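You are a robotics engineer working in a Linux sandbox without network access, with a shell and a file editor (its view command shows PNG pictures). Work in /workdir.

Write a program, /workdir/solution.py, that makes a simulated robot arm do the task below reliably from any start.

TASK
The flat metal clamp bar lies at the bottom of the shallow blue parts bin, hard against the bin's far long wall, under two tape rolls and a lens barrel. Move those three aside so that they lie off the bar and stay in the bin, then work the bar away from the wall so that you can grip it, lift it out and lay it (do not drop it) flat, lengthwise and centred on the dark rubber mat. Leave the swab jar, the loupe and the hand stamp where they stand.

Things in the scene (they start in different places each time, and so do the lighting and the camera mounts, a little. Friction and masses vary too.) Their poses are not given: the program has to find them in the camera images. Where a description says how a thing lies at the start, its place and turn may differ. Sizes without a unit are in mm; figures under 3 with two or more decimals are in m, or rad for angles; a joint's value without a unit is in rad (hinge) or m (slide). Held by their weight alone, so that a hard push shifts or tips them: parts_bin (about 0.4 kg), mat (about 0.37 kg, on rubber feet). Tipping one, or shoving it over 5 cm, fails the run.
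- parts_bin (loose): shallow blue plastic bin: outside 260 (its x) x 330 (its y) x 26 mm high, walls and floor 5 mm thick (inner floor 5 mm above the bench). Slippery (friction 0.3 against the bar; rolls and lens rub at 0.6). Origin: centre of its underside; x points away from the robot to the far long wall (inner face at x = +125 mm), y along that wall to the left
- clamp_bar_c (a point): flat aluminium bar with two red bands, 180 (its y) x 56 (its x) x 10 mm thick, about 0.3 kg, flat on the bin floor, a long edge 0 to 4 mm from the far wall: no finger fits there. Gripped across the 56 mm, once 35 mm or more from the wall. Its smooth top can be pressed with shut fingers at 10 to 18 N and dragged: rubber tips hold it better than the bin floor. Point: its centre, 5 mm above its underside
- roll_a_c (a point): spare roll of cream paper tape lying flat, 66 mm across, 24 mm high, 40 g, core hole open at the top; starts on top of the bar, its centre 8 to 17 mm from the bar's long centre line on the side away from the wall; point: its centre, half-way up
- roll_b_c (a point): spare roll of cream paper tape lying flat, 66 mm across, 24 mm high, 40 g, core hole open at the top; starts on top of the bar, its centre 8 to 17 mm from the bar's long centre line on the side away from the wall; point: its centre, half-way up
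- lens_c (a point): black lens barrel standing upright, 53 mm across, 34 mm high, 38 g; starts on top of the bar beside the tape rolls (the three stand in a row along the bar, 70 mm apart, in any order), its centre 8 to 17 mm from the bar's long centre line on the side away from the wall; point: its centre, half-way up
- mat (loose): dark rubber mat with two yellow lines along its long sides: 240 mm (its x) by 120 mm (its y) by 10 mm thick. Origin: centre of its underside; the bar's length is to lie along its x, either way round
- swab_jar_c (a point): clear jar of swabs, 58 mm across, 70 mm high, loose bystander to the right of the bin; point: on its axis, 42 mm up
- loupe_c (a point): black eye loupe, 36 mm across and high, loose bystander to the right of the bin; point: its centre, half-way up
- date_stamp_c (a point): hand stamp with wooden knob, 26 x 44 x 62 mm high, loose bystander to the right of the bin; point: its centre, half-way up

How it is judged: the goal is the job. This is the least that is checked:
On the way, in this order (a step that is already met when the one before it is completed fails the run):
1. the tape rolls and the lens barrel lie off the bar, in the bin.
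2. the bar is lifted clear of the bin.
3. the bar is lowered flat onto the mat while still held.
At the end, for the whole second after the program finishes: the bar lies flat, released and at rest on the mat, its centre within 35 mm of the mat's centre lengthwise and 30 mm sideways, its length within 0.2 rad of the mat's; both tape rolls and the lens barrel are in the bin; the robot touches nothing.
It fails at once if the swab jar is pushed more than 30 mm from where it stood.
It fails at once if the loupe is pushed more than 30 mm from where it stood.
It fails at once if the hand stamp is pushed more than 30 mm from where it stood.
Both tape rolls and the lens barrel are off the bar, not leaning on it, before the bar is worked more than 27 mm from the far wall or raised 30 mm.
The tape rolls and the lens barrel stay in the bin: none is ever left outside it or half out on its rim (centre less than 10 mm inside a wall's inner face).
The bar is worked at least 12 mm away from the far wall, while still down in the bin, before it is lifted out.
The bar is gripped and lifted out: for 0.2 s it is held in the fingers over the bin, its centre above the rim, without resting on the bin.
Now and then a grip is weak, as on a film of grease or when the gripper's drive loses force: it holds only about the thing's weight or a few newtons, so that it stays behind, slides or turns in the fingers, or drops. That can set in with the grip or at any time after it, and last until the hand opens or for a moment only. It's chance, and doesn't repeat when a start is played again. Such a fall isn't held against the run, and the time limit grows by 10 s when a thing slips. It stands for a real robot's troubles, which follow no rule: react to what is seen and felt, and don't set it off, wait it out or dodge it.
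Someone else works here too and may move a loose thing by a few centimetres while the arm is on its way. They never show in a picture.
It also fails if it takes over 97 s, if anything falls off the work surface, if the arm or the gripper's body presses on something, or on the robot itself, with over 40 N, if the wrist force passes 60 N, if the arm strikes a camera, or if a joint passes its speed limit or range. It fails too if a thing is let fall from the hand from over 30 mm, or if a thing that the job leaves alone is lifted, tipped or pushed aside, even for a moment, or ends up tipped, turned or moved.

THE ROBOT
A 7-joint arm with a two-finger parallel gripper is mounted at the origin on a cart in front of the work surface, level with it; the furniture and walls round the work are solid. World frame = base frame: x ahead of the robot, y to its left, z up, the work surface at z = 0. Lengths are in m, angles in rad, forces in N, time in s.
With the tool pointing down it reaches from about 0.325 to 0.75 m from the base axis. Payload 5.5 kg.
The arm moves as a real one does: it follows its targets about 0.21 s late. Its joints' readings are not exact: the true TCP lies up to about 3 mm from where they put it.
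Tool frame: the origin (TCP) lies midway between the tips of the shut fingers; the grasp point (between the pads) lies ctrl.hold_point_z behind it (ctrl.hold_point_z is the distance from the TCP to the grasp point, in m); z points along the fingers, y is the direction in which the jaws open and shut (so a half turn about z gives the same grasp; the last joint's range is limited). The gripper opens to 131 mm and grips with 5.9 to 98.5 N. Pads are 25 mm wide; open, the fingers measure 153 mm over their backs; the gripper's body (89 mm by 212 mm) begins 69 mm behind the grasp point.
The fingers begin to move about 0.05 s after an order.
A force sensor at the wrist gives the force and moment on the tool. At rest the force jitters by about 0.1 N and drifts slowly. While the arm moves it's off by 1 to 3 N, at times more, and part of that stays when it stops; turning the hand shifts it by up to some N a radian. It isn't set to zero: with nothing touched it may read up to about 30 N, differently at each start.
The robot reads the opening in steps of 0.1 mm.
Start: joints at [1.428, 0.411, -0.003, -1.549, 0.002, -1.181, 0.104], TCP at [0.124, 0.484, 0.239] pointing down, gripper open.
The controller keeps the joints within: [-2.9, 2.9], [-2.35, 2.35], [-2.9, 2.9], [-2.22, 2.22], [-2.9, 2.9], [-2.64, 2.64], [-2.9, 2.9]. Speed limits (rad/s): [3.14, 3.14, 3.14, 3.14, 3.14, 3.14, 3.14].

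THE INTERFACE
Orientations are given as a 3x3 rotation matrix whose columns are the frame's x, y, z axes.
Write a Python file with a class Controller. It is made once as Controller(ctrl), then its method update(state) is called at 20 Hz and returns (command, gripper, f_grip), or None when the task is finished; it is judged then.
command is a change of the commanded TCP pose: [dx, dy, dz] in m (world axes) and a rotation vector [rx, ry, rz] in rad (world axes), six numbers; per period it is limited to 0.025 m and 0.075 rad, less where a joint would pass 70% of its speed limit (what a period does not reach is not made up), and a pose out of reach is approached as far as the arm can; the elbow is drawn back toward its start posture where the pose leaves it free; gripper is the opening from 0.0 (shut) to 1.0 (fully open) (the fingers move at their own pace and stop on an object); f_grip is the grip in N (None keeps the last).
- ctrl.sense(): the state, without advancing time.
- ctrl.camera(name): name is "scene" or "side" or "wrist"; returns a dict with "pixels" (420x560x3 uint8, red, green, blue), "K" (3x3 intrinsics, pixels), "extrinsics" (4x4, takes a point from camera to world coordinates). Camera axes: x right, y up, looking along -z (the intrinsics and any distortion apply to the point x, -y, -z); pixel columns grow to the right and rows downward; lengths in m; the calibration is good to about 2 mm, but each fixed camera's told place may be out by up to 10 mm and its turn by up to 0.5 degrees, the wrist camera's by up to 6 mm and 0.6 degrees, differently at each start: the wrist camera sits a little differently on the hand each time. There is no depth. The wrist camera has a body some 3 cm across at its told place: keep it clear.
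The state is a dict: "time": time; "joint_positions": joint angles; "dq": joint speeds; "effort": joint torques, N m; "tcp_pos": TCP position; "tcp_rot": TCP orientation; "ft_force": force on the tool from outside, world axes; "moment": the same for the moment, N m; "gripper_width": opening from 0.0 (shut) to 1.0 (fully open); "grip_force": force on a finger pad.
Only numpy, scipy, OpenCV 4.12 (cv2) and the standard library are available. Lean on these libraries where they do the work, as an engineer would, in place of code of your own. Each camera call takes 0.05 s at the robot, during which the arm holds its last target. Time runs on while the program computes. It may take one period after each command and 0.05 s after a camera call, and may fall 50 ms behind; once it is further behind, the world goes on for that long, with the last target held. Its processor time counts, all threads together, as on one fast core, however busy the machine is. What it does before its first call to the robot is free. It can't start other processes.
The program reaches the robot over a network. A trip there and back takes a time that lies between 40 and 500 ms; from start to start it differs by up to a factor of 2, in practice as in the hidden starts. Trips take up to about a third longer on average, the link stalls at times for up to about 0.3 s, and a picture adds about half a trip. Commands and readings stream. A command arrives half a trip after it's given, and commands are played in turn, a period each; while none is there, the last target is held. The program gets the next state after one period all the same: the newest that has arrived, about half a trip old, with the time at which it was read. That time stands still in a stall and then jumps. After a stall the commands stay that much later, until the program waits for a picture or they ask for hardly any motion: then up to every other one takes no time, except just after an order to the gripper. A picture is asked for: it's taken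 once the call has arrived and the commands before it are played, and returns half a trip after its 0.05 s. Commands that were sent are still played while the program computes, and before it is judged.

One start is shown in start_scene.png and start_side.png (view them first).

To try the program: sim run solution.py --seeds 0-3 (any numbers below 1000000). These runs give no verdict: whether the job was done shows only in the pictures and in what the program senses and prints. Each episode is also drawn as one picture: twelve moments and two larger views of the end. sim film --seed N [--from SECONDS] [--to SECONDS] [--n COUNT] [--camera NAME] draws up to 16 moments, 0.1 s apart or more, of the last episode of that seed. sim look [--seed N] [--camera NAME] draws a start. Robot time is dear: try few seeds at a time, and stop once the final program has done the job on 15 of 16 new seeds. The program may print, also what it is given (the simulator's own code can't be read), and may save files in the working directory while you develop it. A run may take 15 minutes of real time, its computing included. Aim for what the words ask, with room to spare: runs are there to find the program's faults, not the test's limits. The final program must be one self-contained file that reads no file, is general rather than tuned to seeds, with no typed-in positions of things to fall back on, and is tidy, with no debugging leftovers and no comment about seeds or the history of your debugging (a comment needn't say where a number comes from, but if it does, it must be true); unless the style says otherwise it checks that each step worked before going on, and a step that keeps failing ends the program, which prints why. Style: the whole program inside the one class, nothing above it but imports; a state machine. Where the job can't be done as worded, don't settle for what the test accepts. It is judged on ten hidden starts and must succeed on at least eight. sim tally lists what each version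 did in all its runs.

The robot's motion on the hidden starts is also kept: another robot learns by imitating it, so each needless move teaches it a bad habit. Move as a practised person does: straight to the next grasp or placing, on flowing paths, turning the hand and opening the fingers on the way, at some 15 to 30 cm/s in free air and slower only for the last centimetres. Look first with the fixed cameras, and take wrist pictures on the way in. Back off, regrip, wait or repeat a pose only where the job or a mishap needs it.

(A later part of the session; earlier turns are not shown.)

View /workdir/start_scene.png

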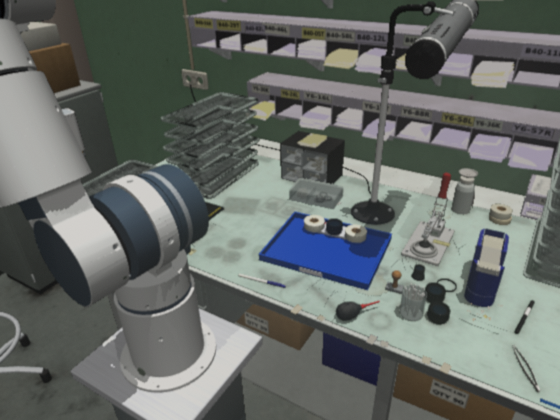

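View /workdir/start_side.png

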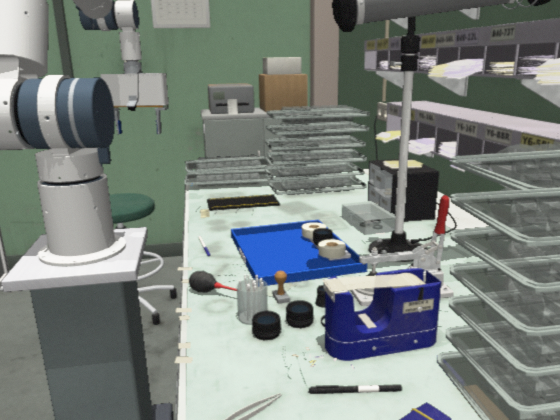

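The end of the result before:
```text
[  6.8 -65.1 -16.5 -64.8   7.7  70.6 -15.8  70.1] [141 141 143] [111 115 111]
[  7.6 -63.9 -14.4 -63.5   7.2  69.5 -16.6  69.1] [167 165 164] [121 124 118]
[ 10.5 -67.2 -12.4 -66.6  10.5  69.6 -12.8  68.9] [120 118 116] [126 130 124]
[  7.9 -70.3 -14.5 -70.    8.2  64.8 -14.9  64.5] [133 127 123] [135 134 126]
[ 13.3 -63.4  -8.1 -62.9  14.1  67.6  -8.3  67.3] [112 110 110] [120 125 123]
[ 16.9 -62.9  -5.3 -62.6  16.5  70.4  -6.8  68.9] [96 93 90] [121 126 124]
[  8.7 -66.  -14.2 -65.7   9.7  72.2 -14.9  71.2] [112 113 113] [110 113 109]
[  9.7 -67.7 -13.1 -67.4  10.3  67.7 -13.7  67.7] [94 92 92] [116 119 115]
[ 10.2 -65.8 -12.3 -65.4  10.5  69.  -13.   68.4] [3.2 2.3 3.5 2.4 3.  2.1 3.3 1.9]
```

```bash
cd /workdir; cat > solution.py <<'E'
import cv2
import numpy as np
from scipy.optimize import least_squares
from scipy.spatial.transform import Rotation


class Controller:
    """Clears the clamp bar, drags it off the bin wall and lays it on the mat.

    A state machine: each state is a generator method that yields once per
    control period and returns the name of the next state.

        survey -> inspect_bin <-> move_item
                  inspect_bin -> plan_bar <-> drag_bar
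                                 plan_bar -> grip_bar -> carry_bar -> lay_bar -> verify -> done
        A bar that is lost or lies badly goes through find_bar back to plan_bar.

    Poses are [x, y, z, yaw, tilt about y, tilt about x].  At zero angles the
    hand points down with its jaws along x, and the bar's length lies along y.
    The bar's pose is that of the middle of its top face.
    """

    # Robot
    DT = 0.05
    START = (0.124, 0.484, 0.239, -0.25, 0.0, 0.0)
    HAND_DOWN = np.array([[0.0, 1, 0], [1, 0, 0], [0, 0, -1]])
    MAX_OPENING = 0.131
    FAST, NEAR, CREEP = 0.28, 0.12, 0.0022      # m/s
    TURN_RATE = 1.1                             # rad/s
    STIFFNESS = 16000.0                         # N/m, finger tips on a hard surface

    # Things; boxes are half-length in x, half-length in y and height
    BIN, MAT = (0.130, 0.165, 0.026), (0.120, 0.060, 0.010)
    WALL = FLOOR = 0.005
    BAR_WIDTH, BAR_LENGTH, BAR_THICK = 0.056, 0.180, 0.010
    BAND_OFFSET, BAND_LENGTH = 0.045, 0.052
    RADIUS = {"roll": 0.033, "lens": 0.0265}
    HEIGHT = {"roll": 0.024, "lens": 0.034}
    COUNT = {"roll": 2, "lens": 1}
    ROW_X, ROW_PITCH = 0.082, 0.070             # how the items stand on the bar, bin frame

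    # Plan
    PARK_X, CLEAR_X = -0.060, -0.036            # bin frame: set items down at / out of the way below
    HOVER = 0.068
    JAW_MARGIN = 0.011
    TIP_DEPTH = 0.008                           # finger tips below the bar's top in a grip
    ITEM_GRIP, BAR_GRIP, PRESS = 12.0, 20.0, 14.0
    TRIES = {"survey": 3, "inspect_bin": 16, "move_item": 8, "drag_bar": 4,
             "grip_bar": 5, "find_bar": 6}

    def __init__(self, ctrl):
        self.ctrl = ctrl
        self.now = None                         # newest robot state
        self.pose = np.array(self.START)        # commanded pose
        self.opening, self.grip = self.MAX_OPENING, self.ITEM_GRIP
        self.open_above = None                  # (height, opening) to take up once that high
        self.mount = self.mount_error = None    # wrist camera on the hand
        self.bin = self.mat = None              # x, y, yaw
        self.items = []                         # (kind, xy in the bin frame), newest first
        self.item = None                        # the one to move next
        self.search_y = self.ROW_PITCH          # where along the row to look next
        self.bar = None
        self.bar_flat = True                    # its height follows from what it lies on
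        self.z_error = 0.0                      # height reading minus true height, by touch
        self.drag = np.zeros(3)
        self.grip_at = (0.0, self.TIP_DEPTH)    # along the bar, below its top
        self.visits = {}
        self._enter("survey")

    # ------------------------------------------------------------ state machine

    def update(self, state):
        self.now = state
        before = self.pose.copy()
        while self.action is not None:
            try:
                next(self.action)
                break
            except StopIteration as finished:
                self._enter(finished.value)
        if self.action is None:
            return None
        if self.open_above and state["tcp_pos"][2] > self.open_above[0]:
            self.opening, self.open_above = self.open_above[1], None
        turn = Rotation.from_matrix(self._rot(self.pose) @ self._rot(before).T).as_rotvec()
        command = np.r_[self.pose[:3] - before[:3] + self.make_up, turn]
        self.make_up = np.zeros(3)
        return command, self.opening / self.MAX_OPENING, self.grip

    make_up = np.zeros(3)

    def _enter(self, name):
        self.visits[name] = self.visits.get(name, 0) + 1
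        if self.visits[name] > self.TRIES.get(name, np.inf):
            name = self._fail(f"step '{name}' did not work in {self.TRIES[name]} tries")
        self.state = name
        self.action = None if name in ("done", "failed") else getattr(self, "_" + name)()

    @staticmethod
    def _fail(reason):
        print("Giving up:", reason)
        return "failed"

    # ------------------------------------------------------------------- states

    def _survey(self):
        """Find bin and mat in the fixed cameras and head for the first item."""
        scene, side = self._picture("scene"), self._picture("side")
        self.bin = self._find_bin(scene)
        bin_from_side, self.mat = self._find_bin(side), self._find_mat(side)
        if self.bin is None or self.mat is None:
            yield
            return "survey"
        if bin_from_side is not None:           # the side camera's grazing view is biased in range
            self.mat[:2] += self.bin[:2] - bin_from_side[:2]
        self._calibrate_wrist()
        yield from self._glide((self._over_bin(self.ROW_X, self.search_y, 0.10), self.FAST), ramp=0.6)
        return "inspect_bin"

    def _inspect_bin(self):
        """Look from where the hand is and decide what to move next."""
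        view = self._wrist_picture()
        self._track_bin(view)
        self._track_items(view)
        here = self._into(self.bin, self.pose[:2])
        in_the_way = [item for item in self.items if item[1][0] > self.CLEAR_X]
        if in_the_way:
            self.item = max(in_the_way, key=lambda item: item[1][1])
            if np.linalg.norm(self.item[1] - here) < 0.06:
                return "move_item"
            spot = (*self.item[1], self.HOVER)
        else:
            self.bar = self._find_flat_bar(view, self.FLOOR, self._out_of(
                self.bin, (self.ROW_X, self.search_y + 2 * self.ROW_PITCH)))
            if len(self.items) == 3 and self.bar is not None:
                return "plan_bar"
            spot = (0.0, -0.05, 0.20) if self.pose[2] < 0.15 else (0.05, -0.09, 0.14)
        self.opening = self.MAX_OPENING
        yield from self._glide((self._over_bin(*spot), self.FAST))
        return "inspect_bin"

    def _move_item(self):
        """Pick one item off the bar and set it down on the bin's near side."""
        kind, xy = self.item
        self.items = [item for item in self.items if item is not self.item]
        base = self._item_base(xy)
        near_wall = xy[0] + self.RADIUS[kind] + self.JAW_MARGIN + 0.014 > self.BIN[0] - self.WALL
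        z = self.BIN[2] + 0.0045 if near_wall else 0.021
        self.opening, self.grip = 2 * (self.RADIUS[kind] + self.JAW_MARGIN), self.ITEM_GRIP
        self.open_above = None
        above = self._over_bin(*xy, min(self.pose[2], 0.062))
        yield from self._glide((above, 0.2), (self._over_bin(*xy, z), self.NEAR))
        yield from self._settle()
        yield from self._close()

        held = self._width()
        park = self._parking_spot(xy)
        down = z - base + self.FLOOR

        def lost():
            return self._width() < max(held - 0.008, 0.025)

        if not lost():
            yield from self._glide((self._over_bin(xy[0] - 0.002, xy[1], z + 0.010), 0.07),
                                   (self._over_bin(park[0] + 0.008, park[1], z + 0.006), 0.24),
                                   (self._over_bin(*park, down), 0.07), stop=lost)
            yield from self._settle(0.0012)
        next_opening = 2 * (self.RADIUS["roll"] + self.JAW_MARGIN)
        if lost():
            # Rise with the fingers as they are: the item may lie right beside them.
            self.opening, self.open_above = self._width(), (0.055, self.MAX_OPENING)
            middle = (self._into(self.bin, self.pose[:2]) + xy) / 2
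            yield from self._glide((self._raised(self.HOVER), self.NEAR),
                                   (self._over_bin(*middle, 0.10), self.FAST))
            return "inspect_bin"
        yield from self._release(0.010)
        self.items.insert(0, (kind, park))
        self.search_y = min(self.search_y, xy[1] - self.ROW_PITCH)

        waiting = [p for _, p in self.items if p[0] > self.CLEAR_X]
        if waiting:
            spot = max(waiting, key=lambda p: p[1])
        elif len(self.items) < 3:
            spot = (self.ROW_X, max(self.search_y, -0.11))
        else:
            spot, next_opening = (self.ROW_X - 0.02, self.search_y + 1.4 * self.ROW_PITCH), 0.0
        self.open_above = (self.FLOOR + self.HEIGHT[kind] + 0.008, next_opening)
        yield from self._glide((self._raised(self.HOVER - 0.004), 0.18),
                               (self._over_bin(*spot, self.HOVER), self.FAST))
        return "inspect_bin"

    def _plan_bar(self):
        """Grip the bar if the fingers have room beside it, else drag it until they have."""
        yield from ()
        for along in (0.0, 0.02, -0.02, 0.04, -0.04):
            depth = self._finger_room(self.bar, along, 0.006)
            if depth > 0.0055:
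                self.grip_at = (along, depth)
                return "grip_bar"
        across = self._rot(self.bar)[:, 0] * (1, 1, 0)
        for distance in np.arange(0.010, 0.100, 0.002):
            for drag in (-distance * across, distance * across):
                moved = self.bar + np.r_[drag, 0, 0, 0]
                if self._finger_room(moved, 0.0, 0.023) > 0.0055 and self._free_to_slide(drag):
                    self.drag = drag
                    return "drag_bar"
        return self._fail("no room for the fingers beside the bar, and nowhere to drag it")

    def _drag_bar(self):
        """Press on the bar with shut fingers and slide it."""
        self.opening, self.grip, self.open_above = 0.0, 30.0, None
        top = self.bar[2] + self.z_error
        spot = np.r_[self.bar[:2], top + 0.0035, self.bar[3], 0, 0]
        above = spot.copy()
        above[2] = min(self.pose[2], top + 0.025)
        yield from self._glide((above, 0.2), (spot, 0.08))
        yield from self._settle(0.0015)
        zero = self.now["ft_force"][2]
        if not (yield from self._touch(zero + 1.5, 0.010)):
            return "find_bar"
        if self.bar_flat:
            self.z_error = self.now["tcp_pos"][2] - self.bar[2]
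        for _ in range(12):
            if self.now["ft_force"][2] - zero > 0.7 * self.PRESS:
                break
            yield

        path = self._path([(self.pose + np.r_[self.drag, 0, 0, 0], 0.04)], 0.5)
        for pose in [*path, *[path[-1]] * 3]:
            excess = self.now["ft_force"][2] - zero - self.PRESS
            self.pose[:2] = pose[:2]
            self.pose[2] += excess / self.STIFFNESS * self.DT / 0.9
            yield

        self.open_above = (top + 0.002, self.BAR_WIDTH + 2 * self.JAW_MARGIN)
        yield from self._glide((self._raised(top + 0.014), 0.08))
        yield from self._wait(lambda: self._width() > self.BAR_WIDTH, 1.0)
        if not self.bar_flat:
            return "find_bar"
        view = self._wrist_picture()
        self._track_bin(view)
        bar = self._find_flat_bar(view, self.bar[2] - self.BAR_THICK, self.pose[:2])
        if bar is None:
            return "find_bar"
        self.bar = bar
        return "plan_bar"

    def _grip_bar(self):
        """Straddle the bar and close on it."""
        along, depth = self.grip_at
        self.opening, self.open_above = self.BAR_WIDTH + 2 * self.JAW_MARGIN, None
        self.grip = self.BAR_GRIP + 1200 * abs(along)
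        over = min(0.03, self.pose[2] - self.bar[2] - self.z_error)
        yield from self._glide((self._on_bar(self.bar, along, over), 0.2),
                               (self._on_bar(self.bar, along, -depth if self.bar_flat else -0.002), 0.07))
        yield from self._settle(0.002)
        if not self.bar_flat:
            if (yield from self._touch(self.now["ft_force"][2] + 2.0, depth - 0.002)):
                self.pose[2] = self.now["tcp_pos"][2] + 0.0005
        yield from self._close()
        if abs(self._width() - self.BAR_WIDTH) > 0.004:
            yield from self._release(0.010)
            return "find_bar"
        return "carry_bar"

    def _carry_bar(self):
        """Lift the bar, swing it over the mat and look at the mat once more."""
        on_mat = np.all(np.abs(self._into(self.mat, self.bar[:2])) < self.MAT[:2])
        legs = [(self._raised(self.pose[2] + (0.02 if on_mat else 0.055)), 0.14)]
        for _ in range(3):
            hover = self._laying_pose(0.085)
            yield from self._glide(*legs, (hover, self.FAST), ramp=0.45, stop=self._bar_lost)
            if self._bar_lost():
                return "find_bar"
            legs = []
            mat = self._find_mat(self._wrist_picture(holding=True), self.mat)
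            if mat is not None:
                self.mat = mat
                return "lay_bar"
            self.mat[:2] = self._out_of(self.mat, (0.04, 0.0))      # no end in view: it lies further on
        return self._fail("the mat is not where it was seen")

    def _lay_bar(self):
        """Lower the bar until the mat carries it, and let go."""
        zero = self.now["ft_force"][2]
        yield from self._glide((self._laying_pose(0.035), 0.2), (self._laying_pose(0.0015), 0.07),
                               stop=self._bar_lost)
        yield from self._settle(0.0015)
        if self._bar_lost():
            return "find_bar"
        if not (yield from self._touch(zero + 3.5, 0.008)):
            return self._fail("the bar did not meet the mat")
        self.pose[2] = self.now["tcp_pos"][2]
        yield from self._release(0.024)
        return "verify"

    def _verify(self):
        """Rise clear and check how the bar lies."""
        yield from self._glide((self._raised(0.10), 0.2))
        view = self._wrist_picture()
        mat = self._find_mat(view, self.mat)
        self.mat = self.mat if mat is None else mat
        bar = self._find_flat_bar(view, self.MAT[2], self.pose[:2])
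        if bar is not None:
            skew = self._half_turns(bar[3] - self.mat[2] + np.pi / 2)
            if np.all(np.abs(self._into(self.mat, bar[:2])) < 0.018) and abs(skew) < 0.1:
                yield from self._settle()
                return "done"
        return "find_bar"

    def _find_bar(self):
        """After a mishap: find the bar wherever and however it lies, from two views."""
        self.opening, self.open_above = self._width(), (self.pose[2] + 0.02, self.MAX_OPENING)
        here = np.r_[self.now["tcp_pos"][:2], 0.19, self.pose[3], 0, 0]
        here[:2] -= 0.03 * self._rot(here)[:2, 1]
        legs = [(self._raised(max(self.pose[2], 0.07)), self.NEAR)]
        between = (self.bin[:2] + self.mat[:2]) / 2
        for spot in (here, np.r_[between, 0.22, 0, 0, 0], self._over_bin(0.0, -0.03, 0.20)):
            yield from self._glide(*legs, (spot, self.FAST))
            legs = []
            views = [self._wrist_picture()]
            bar = self._fit_bar(views)
            if bar is not None:
                break
        else:
            return self._fail("the bar is nowhere to be seen")
        self._track_bin(views[0])
        self._track_items(views[0])
        closer = np.r_[bar[:2], bar[2] + 0.07, bar[3], 0, 0]
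        closer[:2] -= 0.025 * self._rot(closer)[:2, 1]
        yield from self._glide((closer, self.FAST))
        views.append(self._wrist_picture())
        self._track_bin(views[1])
        bar = self._fit_bar(views)
        if bar is None:
            return "find_bar"
        ground = self._ground(bar[None, :2])[0]
        self.bar_flat = np.abs(bar[4:]).max() < 0.045 and abs(bar[2] - self.BAR_THICK - ground) < 0.004
        flat = self._find_flat_bar(views[1], ground, bar[:2]) if self.bar_flat else None
        self.bar, self.bar_flat = bar if flat is None else flat, flat is not None
        return "plan_bar"

    # ----------------------------------------------------------------- planning

    def _over_bin(self, x, y, z):
        return np.r_[self._out_of(self.bin, (x, y)), z, self.bin[2], 0, 0]

    def _raised(self, z):
        return np.r_[self.pose[:2], z, self.pose[3:]]

    def _on_bar(self, bar, along, height):
        """Hand pose square to the bar, `height` above its top."""
        return np.r_[bar[:3] + self._rot(bar) @ (0, along, height) + (0, 0, self.z_error), bar[3:]]

    def _laying_pose(self, height):
        """Hand pose that holds the bar `height` above its place on the mat."""
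        along, depth = self.grip_at
        goal = np.r_[self.mat[:2], self.MAT[2] + self.BAR_THICK, self.mat[2] - np.pi / 2, 0, 0]
        return self._on_bar(goal, along, height - depth)

    def _item_base(self, xy):
        """Height of an item's underside: on the bar if its centre is over it."""
        on_bar = xy[0] > self.BIN[0] - self.WALL - self.BAR_WIDTH - 0.004
        return self.FLOOR + self.BAR_THICK * on_bar

    def _parking_spot(self, xy):
        """The free spot on the near side most nearly straight back from xy."""
        parked = [p for _, p in self.items if p[0] <= self.CLEAR_X]
        wanted = xy[1] + 0.012 * (1 - len(parked))
        ys = np.arange(-0.118, 0.119, 0.002)
        cost = np.abs(ys - wanted)
        for p in parked:
            cost += 100 * np.maximum(0.076 - np.abs(ys - p[1]), 0)
        return np.array([self.PARK_X, ys[np.argmin(cost)]])

    def _ground(self, points):
        """Height of bench, mat, bin or item under each of the world xy points."""
        height = np.zeros(len(points))
        height[np.all(np.abs(self._into(self.mat, points)) < self.MAT[:2], axis=1)] = self.MAT[2]
        local = self._into(self.bin, points)
        inside = np.min(self.BIN[:2] - np.abs(local), axis=1)
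        height[inside > 0] = self.BIN[2]
        height[inside > self.WALL] = self.FLOOR
        for kind, xy in self.items:
            height[np.linalg.norm(local - xy, axis=1) < self.RADIUS[kind]] = self.FLOOR + self.HEIGHT[kind]
        return height

    def _finger_room(self, bar, along, spare):
        """How far below the bar's top both finger tips can go, with `spare` behind them."""
        reach = np.arange(0.004, self.JAW_MARGIN + 0.011 + spare, 0.002) + self.BAR_WIDTH / 2
        x, y = np.meshgrid(np.r_[-reach, reach], along + np.linspace(-0.016, 0.016, 9))
        tips = bar[:3] + np.c_[x.ravel(), y.ravel(), np.zeros(x.size)] @ self._rot(bar).T
        return min(self.TIP_DEPTH, np.min(tips[:, 2] - self._ground(tips[:, :2])) - 0.0015)

    def _free_to_slide(self, drag):
        """Whether the bar can slide by `drag` without running into something."""
        x, y = np.meshgrid(np.linspace(-0.018, 0.018, 10), np.linspace(-0.08, 0.08, 9))
        under = self.bar[:3] + np.c_[x.ravel(), y.ravel(), np.full(x.size, -self.BAR_THICK)] @ self._rot(self.bar).T
        swept = np.vstack([under + drag * share for share in np.linspace(0.3, 1, 6)])
        return np.all(self._ground(swept[:, :2]) < swept[:, 2] + (0.002 if self.bar_flat else 0.008))

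    # ------------------------------------------------------------------- motion

    def _path(self, legs, ramp):
        """Poses, one per period, along (pose, speed) legs with corners and ends smoothed."""
        poses, times = [self.pose.copy()], [0.0]
        for pose, speed in legs:
            step = pose - poses[-1]
            times.append(times[-1] + max(np.linalg.norm(step[:3]) / speed,
                                         np.linalg.norm(step[3:]) / self.TURN_RATE, 1e-3))
            poses.append(pose)
        window = np.hanning(round(ramp / self.DT) + 2)[1:-1]
        t = np.arange(2 - len(window), np.ceil(times[-1] / self.DT) + len(window)) * self.DT
        return np.column_stack([np.convolve(np.interp(t, times, axis), window / window.sum(), "valid")
                                for axis in np.transpose(poses)])

    def _glide(self, *legs, ramp=0.35, stop=None):
        step = np.zeros(6)
        for pose in self._path(legs, ramp):
            if stop and stop():
                for share in (0.7, 0.4, 0.15):
                    self.pose = self.pose + share * step
                    yield
                return
            step, self.pose = pose - self.pose, pose.copy()
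            yield

    def _wait(self, condition, seconds):
        for _ in range(round(seconds / self.DT)):
            if condition():
                return True
            yield
        return False

    def _settle(self, tolerance=0.003):
        """Let the arm catch up with its target."""
        def there():
            error = self.now["tcp_pos"] - self.pose[:3]
            return abs(error[2]) < tolerance and np.linalg.norm(error[:2]) < 0.004
        yield from self._wait(there, 1.0)

    def _touch(self, force, depth):
        """Creep down by at most `depth` until the upward force reading passes `force`."""
        lowest = self.pose[2] - depth
        while self.pose[2] > lowest:
            if self.now["ft_force"][2] > force:
                return True
            self.pose[2] -= self.CREEP * self.DT
            yield
        return (yield from self._wait(lambda: self.now["ft_force"][2] > force, 0.4))

    def _width(self):
        return self.now["gripper_width"] * self.MAX_OPENING

    def _bar_lost(self):
        return self._width() < self.BAR_WIDTH - 0.005

    def _close(self):
        """Close the fingers and wait until they have stopped."""
        start, self.opening = self._width(), 0.0
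        last = self.now
        for _ in range(40):
            yield
            fresh = self.now["time"] > last["time"]
            still = abs(self.now["gripper_width"] - last["gripper_width"]) < 0.003
            if fresh and still and self._width() < start - 0.003:
                return
            last = self.now

    def _release(self, by):
        held = self._width()
        self.opening = min(held + by, self.MAX_OPENING)
        yield from self._wait(lambda: self._width() > held + 0.001, 1.0)

    # ----------------------------------------------------------------- geometry

    @staticmethod
    def _rot(pose):
        return Rotation.from_euler("ZYX", pose[3:]).as_matrix()

    @staticmethod
    def _half_turns(angle):
        return (angle + np.pi / 2) % np.pi - np.pi / 2

    @staticmethod
    def _into(frame, xy):
        c, s = np.cos(frame[2]), np.sin(frame[2])
        return (np.asarray(xy) - frame[:2]) @ np.array([[c, -s], [s, c]])

    @staticmethod
    def _out_of(frame, xy):
        c, s = np.cos(frame[2]), np.sin(frame[2])
        return np.asarray(xy) @ np.array([[c, s], [-s, c]]) + frame[:2]

    @staticmethod
    def _project(K, camera, points):
        q = ((points - camera[:3, 3]) @ camera[:3, :3] * (1, -1, -1)) @ K.T
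        return q[..., :2] / q[..., 2:]

    @staticmethod
    def _on_plane(view, pixels, z):
        """World xy where the rays through `pixels` meet height z."""
        camera = view["camera"]
        rays = (np.c_[pixels, np.ones(len(pixels))] @ np.linalg.inv(view["K"]).T * (1, -1, -1)) @ camera[:3, :3].T
        return camera[:2, 3] + rays[:, :2] * (z - camera[2, 3]) / rays[:, 2:]

    # --------------------------------------------------------------- perception

    def _picture(self, name):
        shot = self.ctrl.camera(name)
        r, g, b = cv2.split(shot["pixels"].astype(np.float32))
        return {"K": shot["K"], "camera": shot["extrinsics"], "r": r, "g": g, "b": b,
                "blue": (b - r > 0.33 * (b + r) + 4) & (g > 1.25 * r) & (b > 1.35 * g),
                "valid": np.ones(r.shape, np.uint8)}

    def _calibrate_wrist(self):
        """Correct the wrist camera's place on the hand from the tips of the open pads."""
        view, state = self._picture("wrist"), self.ctrl.sense()
        hand = np.eye(4)
        hand[:3, :3], hand[:3, 3] = state["tcp_rot"], state["tcp_pos"]
        told = np.linalg.inv(hand) @ view["camera"]
        self.mount, self.mount_error = told.copy(), np.eye(4)
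        blueness = (view["b"] - view["r"]) / (view["b"] + view["r"] + 10)
        v, u = np.nonzero(cv2.morphologyEx((cv2.resize(blueness, None, fx=2, fy=2) > 0.2).astype(np.uint8),
                                           cv2.MORPH_OPEN, np.ones((3, 3))))
        pixels = (np.c_[u, v] + 0.5) / 2 - 0.5
        corners, seen = [], []
        for side in (-1, 1):
            tips = np.array([[x, side * self.MAX_OPENING / 2, -0.004] for x in (0.0112, -0.0112)])
            middle = self._project(view["K"], told, tips).mean(axis=0)
            pad = pixels[np.linalg.norm(pixels - middle, axis=1) < 45]
            if len(pad) < 200:
                return
            corners += list(tips)
            seen += [pad[np.argmax(pad @ (-side, slant))] for slant in (-3, 0.35)]

        def shifted(shift):
            mount = told.copy()
            mount[:3, 3] += shift
            return mount
        fit = least_squares(lambda shift: (self._project(view["K"], shifted(shift), np.array(corners)) - seen).ravel(),
                            np.zeros(3), x_scale=0.001)
        if np.abs(fit.fun).max() < 4 and np.abs(fit.x).max() < 0.010:
            self.mount = shifted(fit.x)
            self.mount_error = np.linalg.inv(told) @ self.mount

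    def _wrist_picture(self, holding=False):
        """A wrist picture with the corrected camera pose and the hand masked out."""
        before = self._width()
        view = self._picture("wrist")
        view["camera"] = view["camera"] @ self.mount_error
        view["camera"][2, 3] -= self.z_error
        low, high = sorted((before / 2, self.ctrl.sense()["gripper_width"] * self.MAX_OPENING / 2))
        solids = []
        for side in (-1, 1):
            solids.append([(x, side * y, z) for x in (-0.014, 0.014) for z, back in ((0.001, 0.010), (-0.08, 0.025))
                           for y in (low - 0.002, high + back)])
            solids.append([(x, side * y, -0.075) for x in (-0.02, 0.020) for y in (low, high + 0.065)])
        if holding:
            solids.append([(x - self.grip_at[0], y, z) for x in (-0.05, 0.097) for y in (-0.032, 0.032)
                           for z in (-0.012, 0.006)])
        for solid in solids:
            outline = self._project(view["K"], self.mount, np.array(solid)).round().astype(np.int32)
            cv2.fillConvexPoly(view["valid"], cv2.convexHull(outline), 0)
        view["valid"][302:] = 0                 # the gripper's body
        return view

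    def _fit_box(self, view, mask, box, guess):
        """Fit a box standing on the bench to the convex outline of `mask`.

        Returns x, y, yaw and the outline's length in view on the x ends and y ends.
        """
        contours = cv2.findContours(mask.astype(np.uint8), cv2.RETR_EXTERNAL, cv2.CHAIN_APPROX_NONE)[0]
        edge = np.vstack(contours)[:, 0]
        hull = cv2.convexHull(edge)
        inner = cv2.erode(cv2.fillConvexPoly(np.zeros(mask.shape, np.uint8), hull, 1), np.ones((5, 5)))
        clear = cv2.erode(view["valid"], np.ones((7, 7)), borderValue=0)
        edge = edge[(clear > inner)[edge[:, 1], edge[:, 0]]][::2]
        if len(edge) < 20:
            return None, np.zeros(2)
        points, eye = self._on_plane(view, edge, box[2]), view["camera"][:3, 3]
        half = np.tile(box[:2], 2)
        if guess is None:
            centre, size, angle = cv2.minAreaRect(points.astype(np.float32))
            angle = np.radians(angle)
            guess = np.r_[centre, self._half_turns(2 * angle) / 2]

        def beyond(frame):
            """Distance of each point outside each side's silhouette (its top or its foot)."""
            p, e = self._into(frame, points), self._into(frame, eye[:2])
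            foot = half + (np.r_[e, -e] - half) * box[2] / eye[2]
            return np.c_[p, -p] - np.maximum(half, foot)

        frame = np.array(guess, float)
        for scale in (0.02, 0.005, 0.0015):
            frame = least_squares(lambda f: np.r_[beyond(f).max(axis=1), 0.02 * (f - guess)], frame,
                                  loss="cauchy", f_scale=scale, x_scale=(1, 1, 8), max_nfev=12).x
        distance = beyond(frame)
        pixel = np.linalg.norm(eye - np.r_[frame[:2], 0]) / view["K"][0, 0]
        sides = distance.argmax(axis=1)[np.abs(distance.max(axis=1)) < 0.002 + 2 * pixel]
        return frame, np.bincount(sides % 2, minlength=2) * 2 * pixel

    def _find_bin(self, view, guess=None):
        mask = cv2.morphologyEx((view["blue"] & (view["valid"] > 0)).astype(np.uint8), cv2.MORPH_OPEN, np.ones((2, 2)))
        count, labels, stats, _ = cv2.connectedComponentsWithStats(mask)
        if count < 2 or stats[1:, cv2.CC_STAT_AREA].max() < 800:
            return None
        areas = stats[:, cv2.CC_STAT_AREA] * (np.arange(count) > 0)
        keep = areas == areas.max() if guess is None else areas > 600
        frame, support = self._fit_box(view, keep[labels], self.BIN, guess)
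        return frame if support.max() > 0.10 else None

    def _track_bin(self, view):
        found = self._find_bin(view, self.bin)
        if found is not None:
            self.bin = found

    def _find_mat(self, view, guess=None):
        """The dark patch that carries yellow lines; None unless a side and an end are in view."""
        r, g, b = view["r"], view["g"], view["b"]
        yellow = (b < 0.62 * g) & (g > 0.7 * r) & (g < 1.15 * r) & (g > 55)
        dark = (cv2.max(cv2.max(r, g), b) < 85) & (b < 1.3 * r + 5)
        lines = yellow & (cv2.blur(dark.astype(np.float32), (9, 9)) > 0.35)
        mask = cv2.morphologyEx((dark | lines).astype(np.uint8), cv2.MORPH_CLOSE, np.ones((3, 3))) * view["valid"]
        mask = cv2.morphologyEx(mask, cv2.MORPH_OPEN, np.ones((5, 5)))
        count, labels, _, centres = cv2.connectedComponentsWithStats(mask)
        votes = np.bincount(labels[lines], minlength=count) * (np.arange(count) > 0)
        place = self._on_plane(view, np.nan_to_num(centres), self.MAT[2])
        votes[np.linalg.norm(place, axis=1) > 0.8] = 0
        if votes.max() < 8:
            return None
        keep = votes == votes.max() if guess is None else votes > 0.2 * votes.max()
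        frame, support = self._fit_box(view, keep[labels], self.MAT, guess)
        return frame if support.min() > 0.015 else None

    def _track_items(self, view):
        """Find rolls and lens in a top view of the bin and merge them with those known."""
        r, g, b = view["r"], view["g"], view["b"]
        bright = cv2.max(cv2.max(r, g), b)
        brown = np.clip(((r - g) / (r + g + 1) - 0.02) / 0.06, 0, 1) * (g > 1.12 * b) * (g > 0.6 * r)
        dark = (bright < 75) & (b < 1.9 * r + 4) & (r < 1.25 * b + 4)
        pale = (bright > 60) & (b < 1.1 * r)
        cell, level = 0.0015, 0.034
        grid = np.stack(np.meshgrid(np.arange(-0.15, 0.15, cell), np.arange(-0.18, 0.18, cell)), axis=-1)
        world = np.dstack([self._out_of(self.bin, grid), np.full(grid.shape[:2], level)])
        lookup = self._project(view["K"], view["camera"], world).astype(np.float32)
        valid, brown, dark, pale = (cv2.remap(layer.astype(np.float32) * view["valid"], lookup, None, cv2.INTER_LINEAR)
                                    for layer in (view["valid"], brown, dark, pale))
        radius = np.hypot(*np.mgrid[-24:25, -24:25]) * cell

        def ring(layer, inner, outer):
            """Mean over the visible part of a ring; a ring mostly hidden counts as empty."""
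            kernel = np.clip(np.minimum(radius - inner, outer - radius) / cell + 0.5, 0, 1).astype(np.float32)
            total, seen = (cv2.filter2D(a, -1, kernel / kernel.sum(), borderType=cv2.BORDER_CONSTANT)
                           for a in (layer, valid))
            return total / np.maximum(seen, 0.7)

        in_bin = np.all(np.abs(grid) < np.subtract(self.BIN[:2], 0.02), axis=-1)
        scores = {"roll": (ring(brown, 0.012, 0.015) - ring(brown, 0.0165, 0.021)) * (ring(pale, 0.018, 0.031) > 0.6),
                  "lens": ring(dark, -1, 0.0265)}
        eye = view["camera"][:3, 3]
        found = []
        for kind, threshold in (("roll", 0.35), ("lens", 0.75)):
            score = scores[kind] * in_bin
            for _ in range(self.COUNT[kind]):
                peak = np.unravel_index(np.argmax(score), score.shape)
                if score[peak] < threshold:
                    break
                near = np.linalg.norm(grid - grid[peak], axis=-1) < 0.045
                weight = np.maximum(score - 0.85 * score[peak], 0) * near
                xy = np.tensordot(weight, grid, 2) / weight.sum()
                score[near] = 0
                # A roll is seen by its top, the lens by its whole silhouette.
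                z = self._item_base(xy) + self.HEIGHT[kind] * (1.0 if kind == "roll" else 0.55)
                below_eye = self._into(self.bin, eye[:2])
                found.append((kind, below_eye + (xy - below_eye) * (eye[2] - z) / (eye[2] - level)))

        in_view = cv2.blur(valid, (30, 30)) > 0.97
        for kind, xy in self.items:
            cell_at = np.unravel_index(np.argmin(np.linalg.norm(grid - xy, axis=-1)), valid.shape)
            same = [p for k, p in found if k == kind]
            if not in_view[cell_at] and len(same) < self.COUNT[kind] and \
                    all(np.linalg.norm(p - xy) > 0.045 for p in same):
                found.append((kind, xy))
        self.items = found

    def _bands(self, view):
        """End pixels of each red band that is wholly in view."""
        r, g, b = view["r"], view["g"], view["b"]
        red = (r - g > 0.2 * (r + g)) & (r > 45) & (np.abs(g - b) < 0.15 * r) & (view["valid"] > 0)
        count, labels, stats, _ = cv2.connectedComponentsWithStats(red.astype(np.uint8))
        cut = np.unique(labels[cv2.erode(view["valid"], np.ones((5, 5)), borderValue=0) == 0])
        bands = []
        for label in range(1, count):
            if label not in cut and stats[label, cv2.CC_STAT_AREA] > 60:
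                pixels = np.argwhere(labels == label)[:, ::-1]
                spread, axes = np.linalg.eigh(np.cov(pixels.T))
                if spread[1] > 25 * spread[0]:
                    bands.append(pixels.mean(axis=0) + np.outer((-1, 1), axes[:, 1] * np.sqrt(3 * spread[1])))
        return bands

    def _bar_yaw(self, across):
        """Of the bar's two equal yaws, the one that the wrist reaches comfortably."""
        return self._half_turns(np.arctan2(across[1], across[0]) + np.pi / 4) - np.pi / 4

    def _find_flat_bar(self, view, ground, near):
        """Pose of the bar lying flat at height `ground`; `near` tells which band a single one is."""
        z = ground + self.BAR_THICK
        ends = [self._on_plane(view, band, z) for band in self._bands(view)]
        ends = [e for e in ends if abs(np.linalg.norm(e[1] - e[0]) - self.BAND_LENGTH) < 0.004]
        if len(ends) == 2:
            a, b = np.mean(ends, axis=1)
            if abs(np.linalg.norm(a - b) - 2 * self.BAND_OFFSET) < 0.006:
                return np.r_[(a + b) / 2, z, self._bar_yaw((b[1] - a[1], a[0] - b[0])), 0, 0]
        if len(ends) != 1:
            return None
        yaw = self._bar_yaw(ends[0][1] - ends[0][0])
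        centres = ends[0].mean(axis=0) + np.outer((-1, 1), (-np.sin(yaw), np.cos(yaw))) * self.BAND_OFFSET
        return np.r_[min(centres, key=lambda c: np.linalg.norm(c - near)), z, yaw, 0, 0]

    def _fit_bar(self, views):
        """Full pose of the bar from the ends of both bands in each of the views."""
        model = np.array([(x * self.BAND_LENGTH / 2, y * self.BAND_OFFSET, 0) for y in (-1, 1) for x in (-1, 1)])
        seen, guess = [], None
        for view in views:
            bands = [band for band in self._bands(view) if abs(np.linalg.norm(np.diff(
                self._on_plane(view, band, 0.02), axis=0)) - self.BAND_LENGTH) < 0.010]
            if len(bands) == 2:
                pixels = np.vstack(bands)
                points = self._on_plane(view, pixels, 0.02)
                if guess is None:
                    guess = np.r_[points.mean(axis=0), 0.02, self._bar_yaw(points[1] - points[0]), 0, 0]
                local = (points - points.mean(axis=0)) @ self._rot(guess)[:2, :2]
                seen.append((view, pixels[np.argsort(2 * (local[:, 1] > 0) + (local[:, 0] > 0))]))
        if not seen:
            return None

        def misfit(bar):
            ends = bar[:3] + model @ self._rot(bar).T
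            return np.concatenate([(self._project(view["K"], view["camera"], ends) - pixels).ravel()
                                   for view, pixels in seen] + [bar[4:]])
        fit = least_squares(misfit, guess, x_scale=(1, 1, 1, 10, 10, 10), max_nfev=20)
        return fit.x if np.abs(fit.fun).max() < 5 else None
E
cat > devtail.py <<'E'

import pickle, time as _t, os
Base=Controller
class Controller(Base):
    def __init__(s,ctrl):
        s.L=[];s.P=[];s.now=None;s.ev=[]
        class W:
            hold_point_z=ctrl.hold_point_z
            def sense(w): return ctrl.sense()
            def camera(w,n):
                c=ctrl.camera(n); s.P.append(dict(name=n,shot=c,state=s.state,now=s.now,after=ctrl.sense(),mem={k:(v.copy() if hasattr(v,'copy') else v) for k,v in s.__dict__.items() if k in('bin','mat','items','bar','mount','mount_error','z_error','grip_at')})); return c
        super().__init__(W())
    def _enter(s,n):
        f=lambda a: None if a is None else np.round(np.array(a)*1e3).astype(int).tolist()
        if s.now is not None:
            m='%.1f %s'%(s.now['time'],n)
            if n in('move_item','plan_bar','inspect_bin') and not (n=='inspect_bin' and s.state=='move_item'): m+=' bin%s %s'%(f(s.bin),[(k[0],f(p)) for k,p in s.items])
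            if n in('drag_bar','grip_bar'): m+=' bar%s inbin%s drag%s at%s zerr%.1f flat%d'%(f(s.bar),f(s._into(s.bin,s.bar[:2])),f(s.drag),f(s.grip_at),s.z_error*1e3,s.bar_flat)
            if n in('carry_bar','lay_bar','done'): m+=' mat%s'%f(s.mat)
            if n=='done': m+=' final%s'%f(s.fin)
            s.ev.append(m)
            if not QUIET: print(m)
        super()._enter(n)
    def _find_flat_bar(s,*a):
        b=super()._find_flat_bar(*a)
        if b is not None: s.fin=np.r_[s._into(s.mat,b[:2]),s._half_turns(b[3]-s.mat[2]+np.pi/2)]
        return b
    def update(s,st):
        try: r=super().update(st)
        except Exception:
            import traceback; print(traceback.format_exc()); r=None
        s.L.append((st,s.pose.copy(),s.opening,s.state))
        if r is None or len(s.L)==1700:
            tag='%d'%(abs(s.P[0]['shot']['extrinsics'][0,3])*1e6%1e6)
            pickle.dump((s.L,s.P,s.ev),open(f'd/r{tag}.pkl','wb')); print('tag',tag,'visits',{k:v for k,v in s.visits.items() if v>1})
        return r
QUIET=False
E
cat > off.py <<'E'
import pickle,cv2,numpy as np,glob,time
from solution import Controller as C
np.set_printoptions(precision=4,suppress=True,linewidth=200)
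for f in sorted(glob.glob('d/s?.pkl')):
    d=pickle.load(open(f,'rb'))
    class W:
        def camera(s,n): return d[n]
        def sense(s): return d['st']
    c=C(W());t=time.time();sc,si=c._picture('scene'),c._picture('side')
    print(c._find_bin(sc),c._find_bin(si),c._find_mat(si),end=' ');c._calibrate_wrist();print(c.mount_error[:3,3],round(time.time()-t,3))
L,P=pickle.load(open('d/p2.pkl','rb'));d=pickle.load(open('d/s1.pkl','rb'));c=C(W());c._calibrate_wrist();c.bin=c._find_bin(c._picture('scene'));c.mat=c._find_mat(c._picture('side'));ims=[]
for n,shot,s0,s1 in P:
    if n!='wrist':continue
    d={'wrist':shot,'st':s1};c.now=s0;t=time.time();v=c._wrist_picture();c._track_bin(v);c.items=[];c._track_items(v)
    print(c.bin,c.items,round(time.time()-t,3),c._find_mat(v,c.mat),[np.linalg.norm(np.diff(c._on_plane(v,b,.015),axis=0)).round(4) for b in c._bands(v)])
    im=shot['pixels'][:,:,::-1].copy();im[v['valid']==0,2]=200;ims.append(im)
cv2.imwrite('m.png',np.vstack([np.hstack(ims[i:i+3]) for i in range(0,9,3)]))
E
python3 off.py
```

View /workdir/m.png

```text
[ 0.5471  0.0244 -0.2059] [ 0.5419  0.0257 -0.2043] [ 0.393   0.3243 -0.2508] [-0.0034  0.0022 -0.0009] 0.123
[ 0.5547 -0.0183 -0.1673] [ 0.5597  0.0022 -0.1543] [ 0.4365  0.3602 -0.3555] [-0.0029  0.0024  0.002 ] 0.084
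[ 0.5023 -0.0964  0.0379] [ 0.5108 -0.1388  0.026 ] [0.5173 0.2014 0.4741] [-0.0019 -0.0011 -0.0029] 0.081
[0.501  0.0229 0.1332] [0.5032 0.0089 0.1224] [ 0.4012  0.3195 -0.4427] [ 0.002   0.0014 -0.0011] 0.089
[ 0.5557 -0.1068 -0.1662] [ 0.5498 -0.1248 -0.2055] [0.4139 0.3132 0.0079] [-0.002  -0.0035  0.0036] 0.079
[ 0.5222 -0.0439 -0.0659] [ 0.5176 -0.01   -0.079 ] [0.4346 0.2443 0.11  ] [-0.0036 -0.0065  0.0001] 0.073
[ 0.5113 -0.094  -0.1738] [ 0.5072 -0.0795 -0.1615] [0.4566 0.3819 0.0105] [-0.0038  0.0001 -0.0043] 0.084
[ 0.5586 -0.052  -0.1168] [ 0.5611 -0.0203 -0.1152] [ 0.4828  0.2529 -0.2766] [-0.0008 -0.0004 -0.0023] 0.07
[ 0.5534 -0.0237 -0.1773] [] 0.141 [ 0.4373  0.3316 -0.1226] []
[ 0.5555 -0.0193 -0.1728] [('roll', array([0.0789, 0.0209])), ('roll', array([ 0.0772, -0.0488])), ('lens', array([0.0856, 0.0894]))] 0.162 None []
[ 0.5555 -0.019  -0.1723] [('roll', array([0.0789, 0.0208])), ('roll', array([ 0.0775, -0.049 ])), ('lens', array([0.0855, 0.0894]))] 0.153 None []
[ 0.5552 -0.0191 -0.1692] [('roll', array([0.0796, 0.0208])), ('roll', array([ 0.0759, -0.0467])), ('lens', array([0.0865, 0.09  ]))] 0.154 None []
[ 0.555  -0.019  -0.1674] [('roll', array([0.0797, 0.0208])), ('roll', array([ 0.0778, -0.0489])), ('lens', array([0.0869, 0.09  ]))] 0.157 None []
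[ 0.5548 -0.0189 -0.1643] [('roll', array([ 0.0785, -0.0492])), ('roll', array([0.0804, 0.0202])), ('lens', array([0.0877, 0.0938]))] 0.16 None [np.float64(0.0525), np.float64(0.0185)]
[ 0.5438 -0.0841 -0.1763] [('roll', array([0.0786, 0.0159])), ('roll', array([0.0801, 0.0859])), ('lens', array([0.0818, 0.1429]))] 0.16 None []
[ 0.5369 -0.1232 -0.1747] [] 0.157 None []
[ 0.5503 -0.0215 -0.1759] [] 0.145 [ 0.4509  0.3221 -0.1327] []
```

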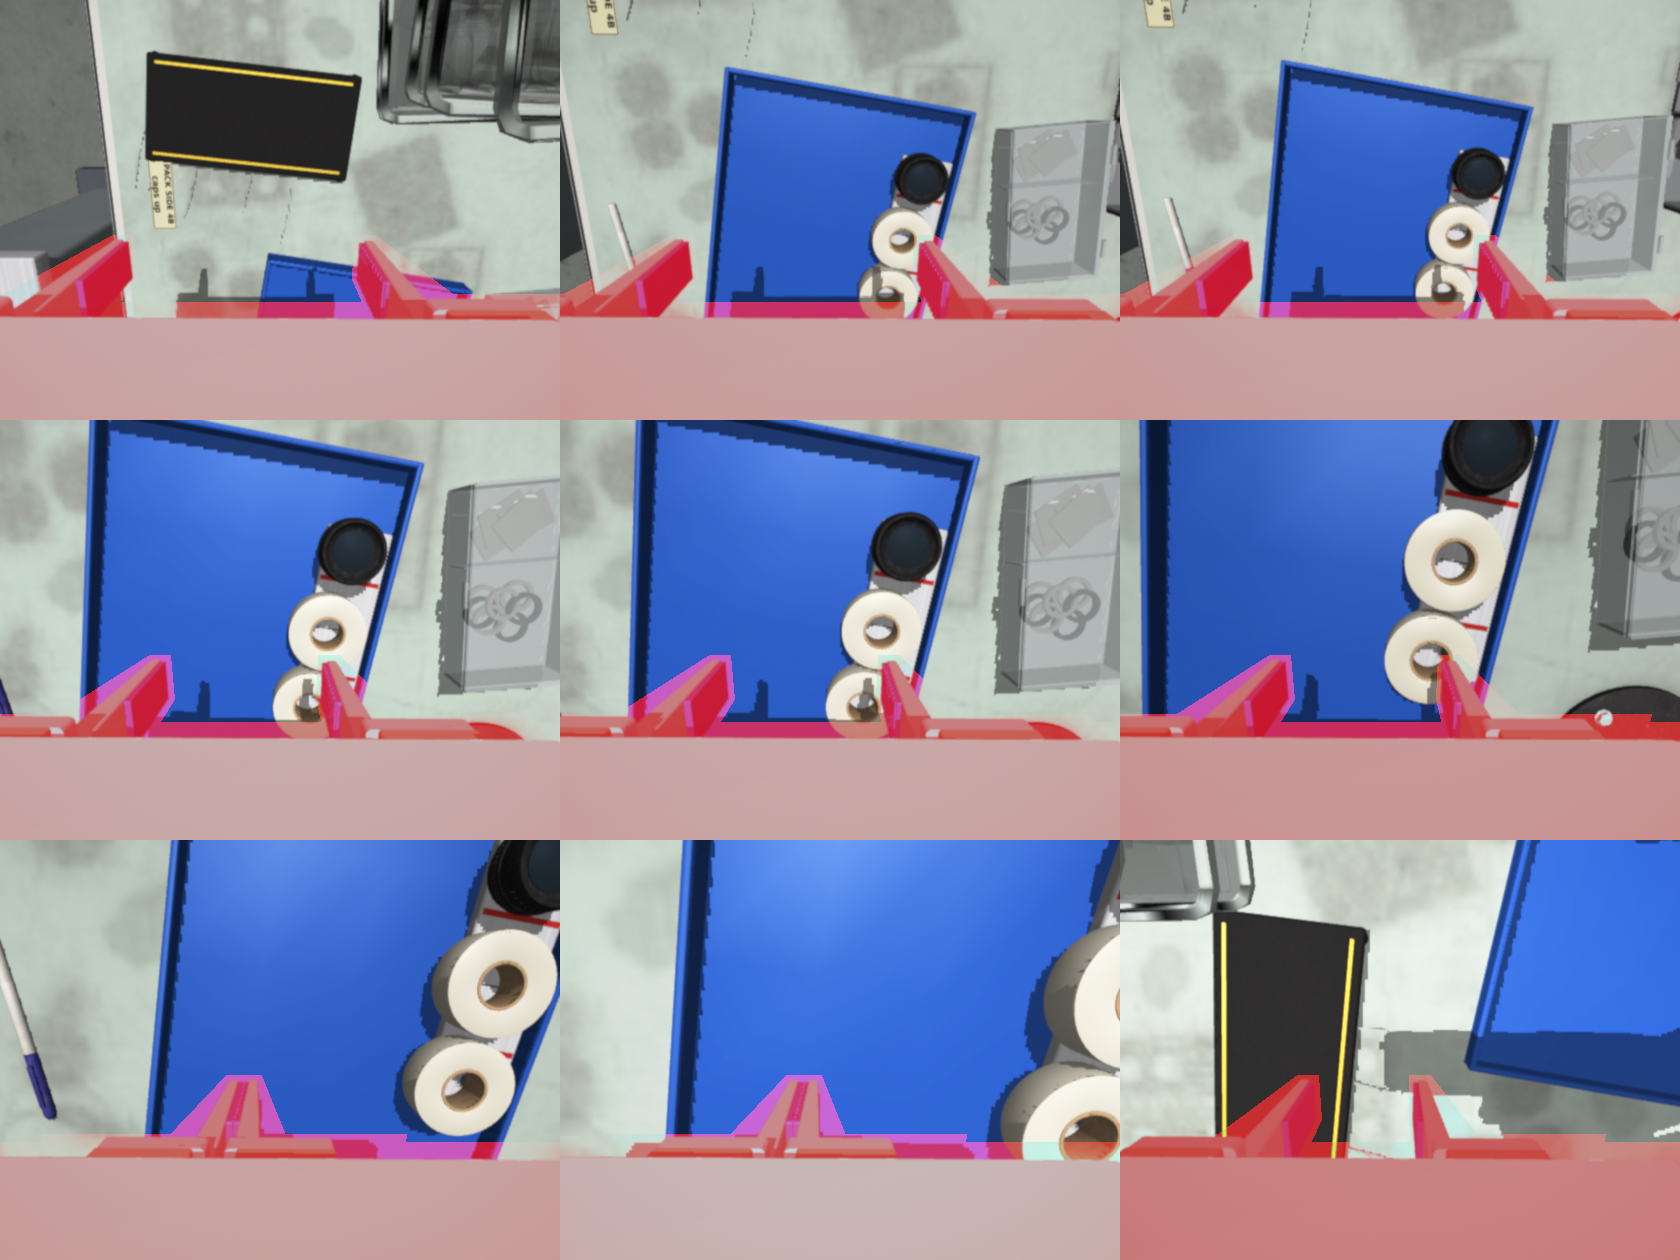

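```bash
cd /workdir; python3 - <<'E'
s=open('solution.py').read()
a=s.index('        def beyond(frame):');b=s.index('    def _find_bin(self')
s=s[:a]+'''        def beyond(frame):
            """Pixels by which each point lies outside each side's silhouette (its top or its foot)."""
            p, e = self._into(frame, points), self._into(frame, eye[:2])
            foot = half + (np.r_[e, -e] - half) * box[2] / eye[2]
            return (np.c_[p, -p] - np.maximum(half, foot)) / pixel

        guess = np.array(guess, float)
        turned = np.r_[0, 0, guess[2]]
        pixel = np.tile(np.hypot(*(self._into(turned, self._on_plane(view, edge + step, box[2]) - points)
                                   for step in ((1, 0), (0, 1)))), 2)
        frame = guess.copy()
        for scale in (30.0, 15.0, 8.0, 4.0, 2.0, 1.5, 1.5):
            distance = beyond(frame)
            side = distance.argmax(axis=1)
            rows = np.arange(len(side))
            misfit = distance[rows, side]
            slope = np.column_stack([(beyond(frame + 1e-5 * axis)[rows, side] - misfit) / 1e-5 for axis in np.eye(3)])
            weight = 1 / (1 + (misfit / scale) ** 2)
            frame -= np.linalg.solve(slope.T @ (slope * weight[:, None]) + np.diag((1e4, 1e4, 1e2)),
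                                     slope.T @ (misfit * weight))
        fitting = np.abs(misfit) < 3
        support = np.bincount(side[fitting] % 2, 2 * pixel[rows, (side + 1) % 2][fitting], minlength=2)
        frame[:2] = self._out_of(frame, self._into(frame, guess[:2]) * (support < 0.02))
        return frame, support

'''+s[b:]
s=s.replace('''        Returns x, y, yaw and the outline's length in view on the x ends and y ends.
''','''        Returns x, y, yaw and how much outline was matched on the x sides and on
        the y sides.  A direction that no side in view fixes keeps its guess.
''').replace("support.min() > 0.015","support.min() > 0.02")
s=s.replace('''        shot = self.ctrl.camera(name)
        r, g, b = cv2.split(shot["pixels"].astype(np.float32))''','''        shot = self.ctrl.camera(name)
        r, g, b = cv2.split(shot["pixels"][:rows].astype(np.float32))''').replace("def _picture(self, name):","def _picture(self, name, rows=None):")
s=s.replace('''        view = self._picture("wrist")
''','''        view = self._picture("wrist", rows=302)         # the gripper's body fills the rest
''').replace('''        view["valid"][302:] = 0                 # the gripper's body
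''','')
s=s.replace(" + self.make_up, turn]\n        self.make_up = np.zeros(3)",", turn]").replace("    make_up = np.zeros(3)\n\n","")
s=s.replace("        self.ctrl = ctrl\n","        cv2.setNumThreads(1)\n        self.ctrl = ctrl\n")
open('solution.py','w').write(s)
s=open('off.py').read().replace("im[v['valid']==0,2]","im[:302][v['valid']==0,2]");open('off.py','w').write(s)
E
OMP_NUM_THREADS=1 python3 off.py; OMP_NUM_THREADS=1 python3 -m cProfile -s tottime off.py | grep -A14 tottime
```

```text
[ 0.5459  0.0225 -0.2111] [ 0.5403  0.0247 -0.2062] [ 0.408   0.3234 -0.0287] [-0.0034  0.0022 -0.0009] 0.092
[ 0.5553 -0.0113 -0.1729] [ 0.5616  0.0004 -0.1605] [ 0.4415  0.3643 -0.0632] [-0.0029  0.0024  0.002 ] 0.033
[ 0.5012 -0.086   0.0432] [ 0.5098 -0.0967  0.0179] [0.5088 0.2062 0.2018] [-0.0019 -0.0011 -0.0029] 0.032
[0.5004 0.0213 0.1305] [0.5014 0.0071 0.1044] [ 0.3998  0.3278 -0.1306] [ 0.002   0.0014 -0.0011] 0.03
[ 0.5569 -0.0952 -0.1658] [ 0.5563 -0.0998 -0.2039] [ 0.4117  0.3406 -0.023 ] [-0.002  -0.0035  0.0036] 0.031
[ 0.5223 -0.0318 -0.0684] [ 0.5167 -0.011  -0.0724] [0.4313 0.2498 0.0297] [-0.0036 -0.0065  0.0001] 0.032
[ 0.5115 -0.0871 -0.1789] [ 0.5078 -0.0806 -0.1758] [ 0.4536  0.3896 -0.1898] [-0.0038  0.0001 -0.0043] 0.031
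[ 0.5596 -0.0395 -0.1256] [ 0.56   -0.0216 -0.12  ] [ 0.4951  0.28   -0.1844] [-0.0008 -0.0004 -0.0023] 0.03
[ 0.5553 -0.0113 -0.1729] [] 0.134 [ 0.436   0.3316 -0.123 ] []
[ 0.5554 -0.0193 -0.1727] [('roll', array([0.079 , 0.0209])), ('roll', array([ 0.0773, -0.0489])), ('lens', array([0.0857, 0.0894]))] 0.139 None []
[ 0.5554 -0.019  -0.1725] [('roll', array([0.079 , 0.0208])), ('roll', array([ 0.0775, -0.049 ])), ('lens', array([0.0856, 0.0894]))] 0.139 None []
[ 0.5552 -0.019  -0.1703] [('roll', array([0.0795, 0.0208])), ('roll', array([ 0.0759, -0.0466])), ('lens', array([0.0864, 0.09  ]))] 0.138 None []
[ 0.5551 -0.0189 -0.1682] [('roll', array([0.0797, 0.0208])), ('roll', array([ 0.0778, -0.0489])), ('lens', array([0.0867, 0.09  ]))] 0.139 None []
[ 0.5548 -0.0189 -0.1636] [('roll', array([ 0.0783, -0.0493])), ('roll', array([0.0804, 0.0201])), ('lens', array([0.0877, 0.0937]))] 0.139 None [np.float64(0.0525), np.float64(0.0185)]
[ 0.5555 -0.019  -0.1761] [('roll', array([0.08  , 0.0198])), ('roll', array([ 0.0785, -0.0502])), ('lens', array([0.079 , 0.0872]))] 0.14 None []
[ 0.5553 -0.019  -0.1745] [] 0.135 None []
[ 0.5503 -0.0215 -0.1757] [] 0.136 [ 0.4509  0.3222 -0.1349] []
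   ncalls  tottime  percall  cumtime  percall filename:lineno(function)
       72    1.094    0.015    1.094    0.015 {filter2D}
       38    0.136    0.004    0.136    0.004 shape_base.py:220(vstack)
        1    0.094    0.094    0.094    0.094 {imwrite}
       36    0.053    0.001    0.053    0.001 {split}
      488    0.047    0.000    0.047    0.000 {built-in method marshal.loads}
    88/85    0.043    0.000    0.047    0.001 {built-in method _imp.create_dynamic}
       53    0.042    0.001    0.042    0.001 {connectedComponentsWithStats}
        9    0.041    0.005    0.041    0.005 {resize}
     2275    0.034    0.000    0.047    0.000 _index_tricks_impl.py:344(__getitem__)
      896    0.033    0.000    0.033    0.000 {method 'reduce' of 'numpy.ufunc' objects}
       36    0.032    0.001    0.098    0.003 solution.py:507(_picture)
        9    0.031    0.003    1.223    0.136 solution.py:644(_track_items)
       18    0.029    0.002    0.110    0.006 solution.py:626(_find_mat)
      275    0.027    0.000    0.027    0.000 solution.py:493(_project)
```

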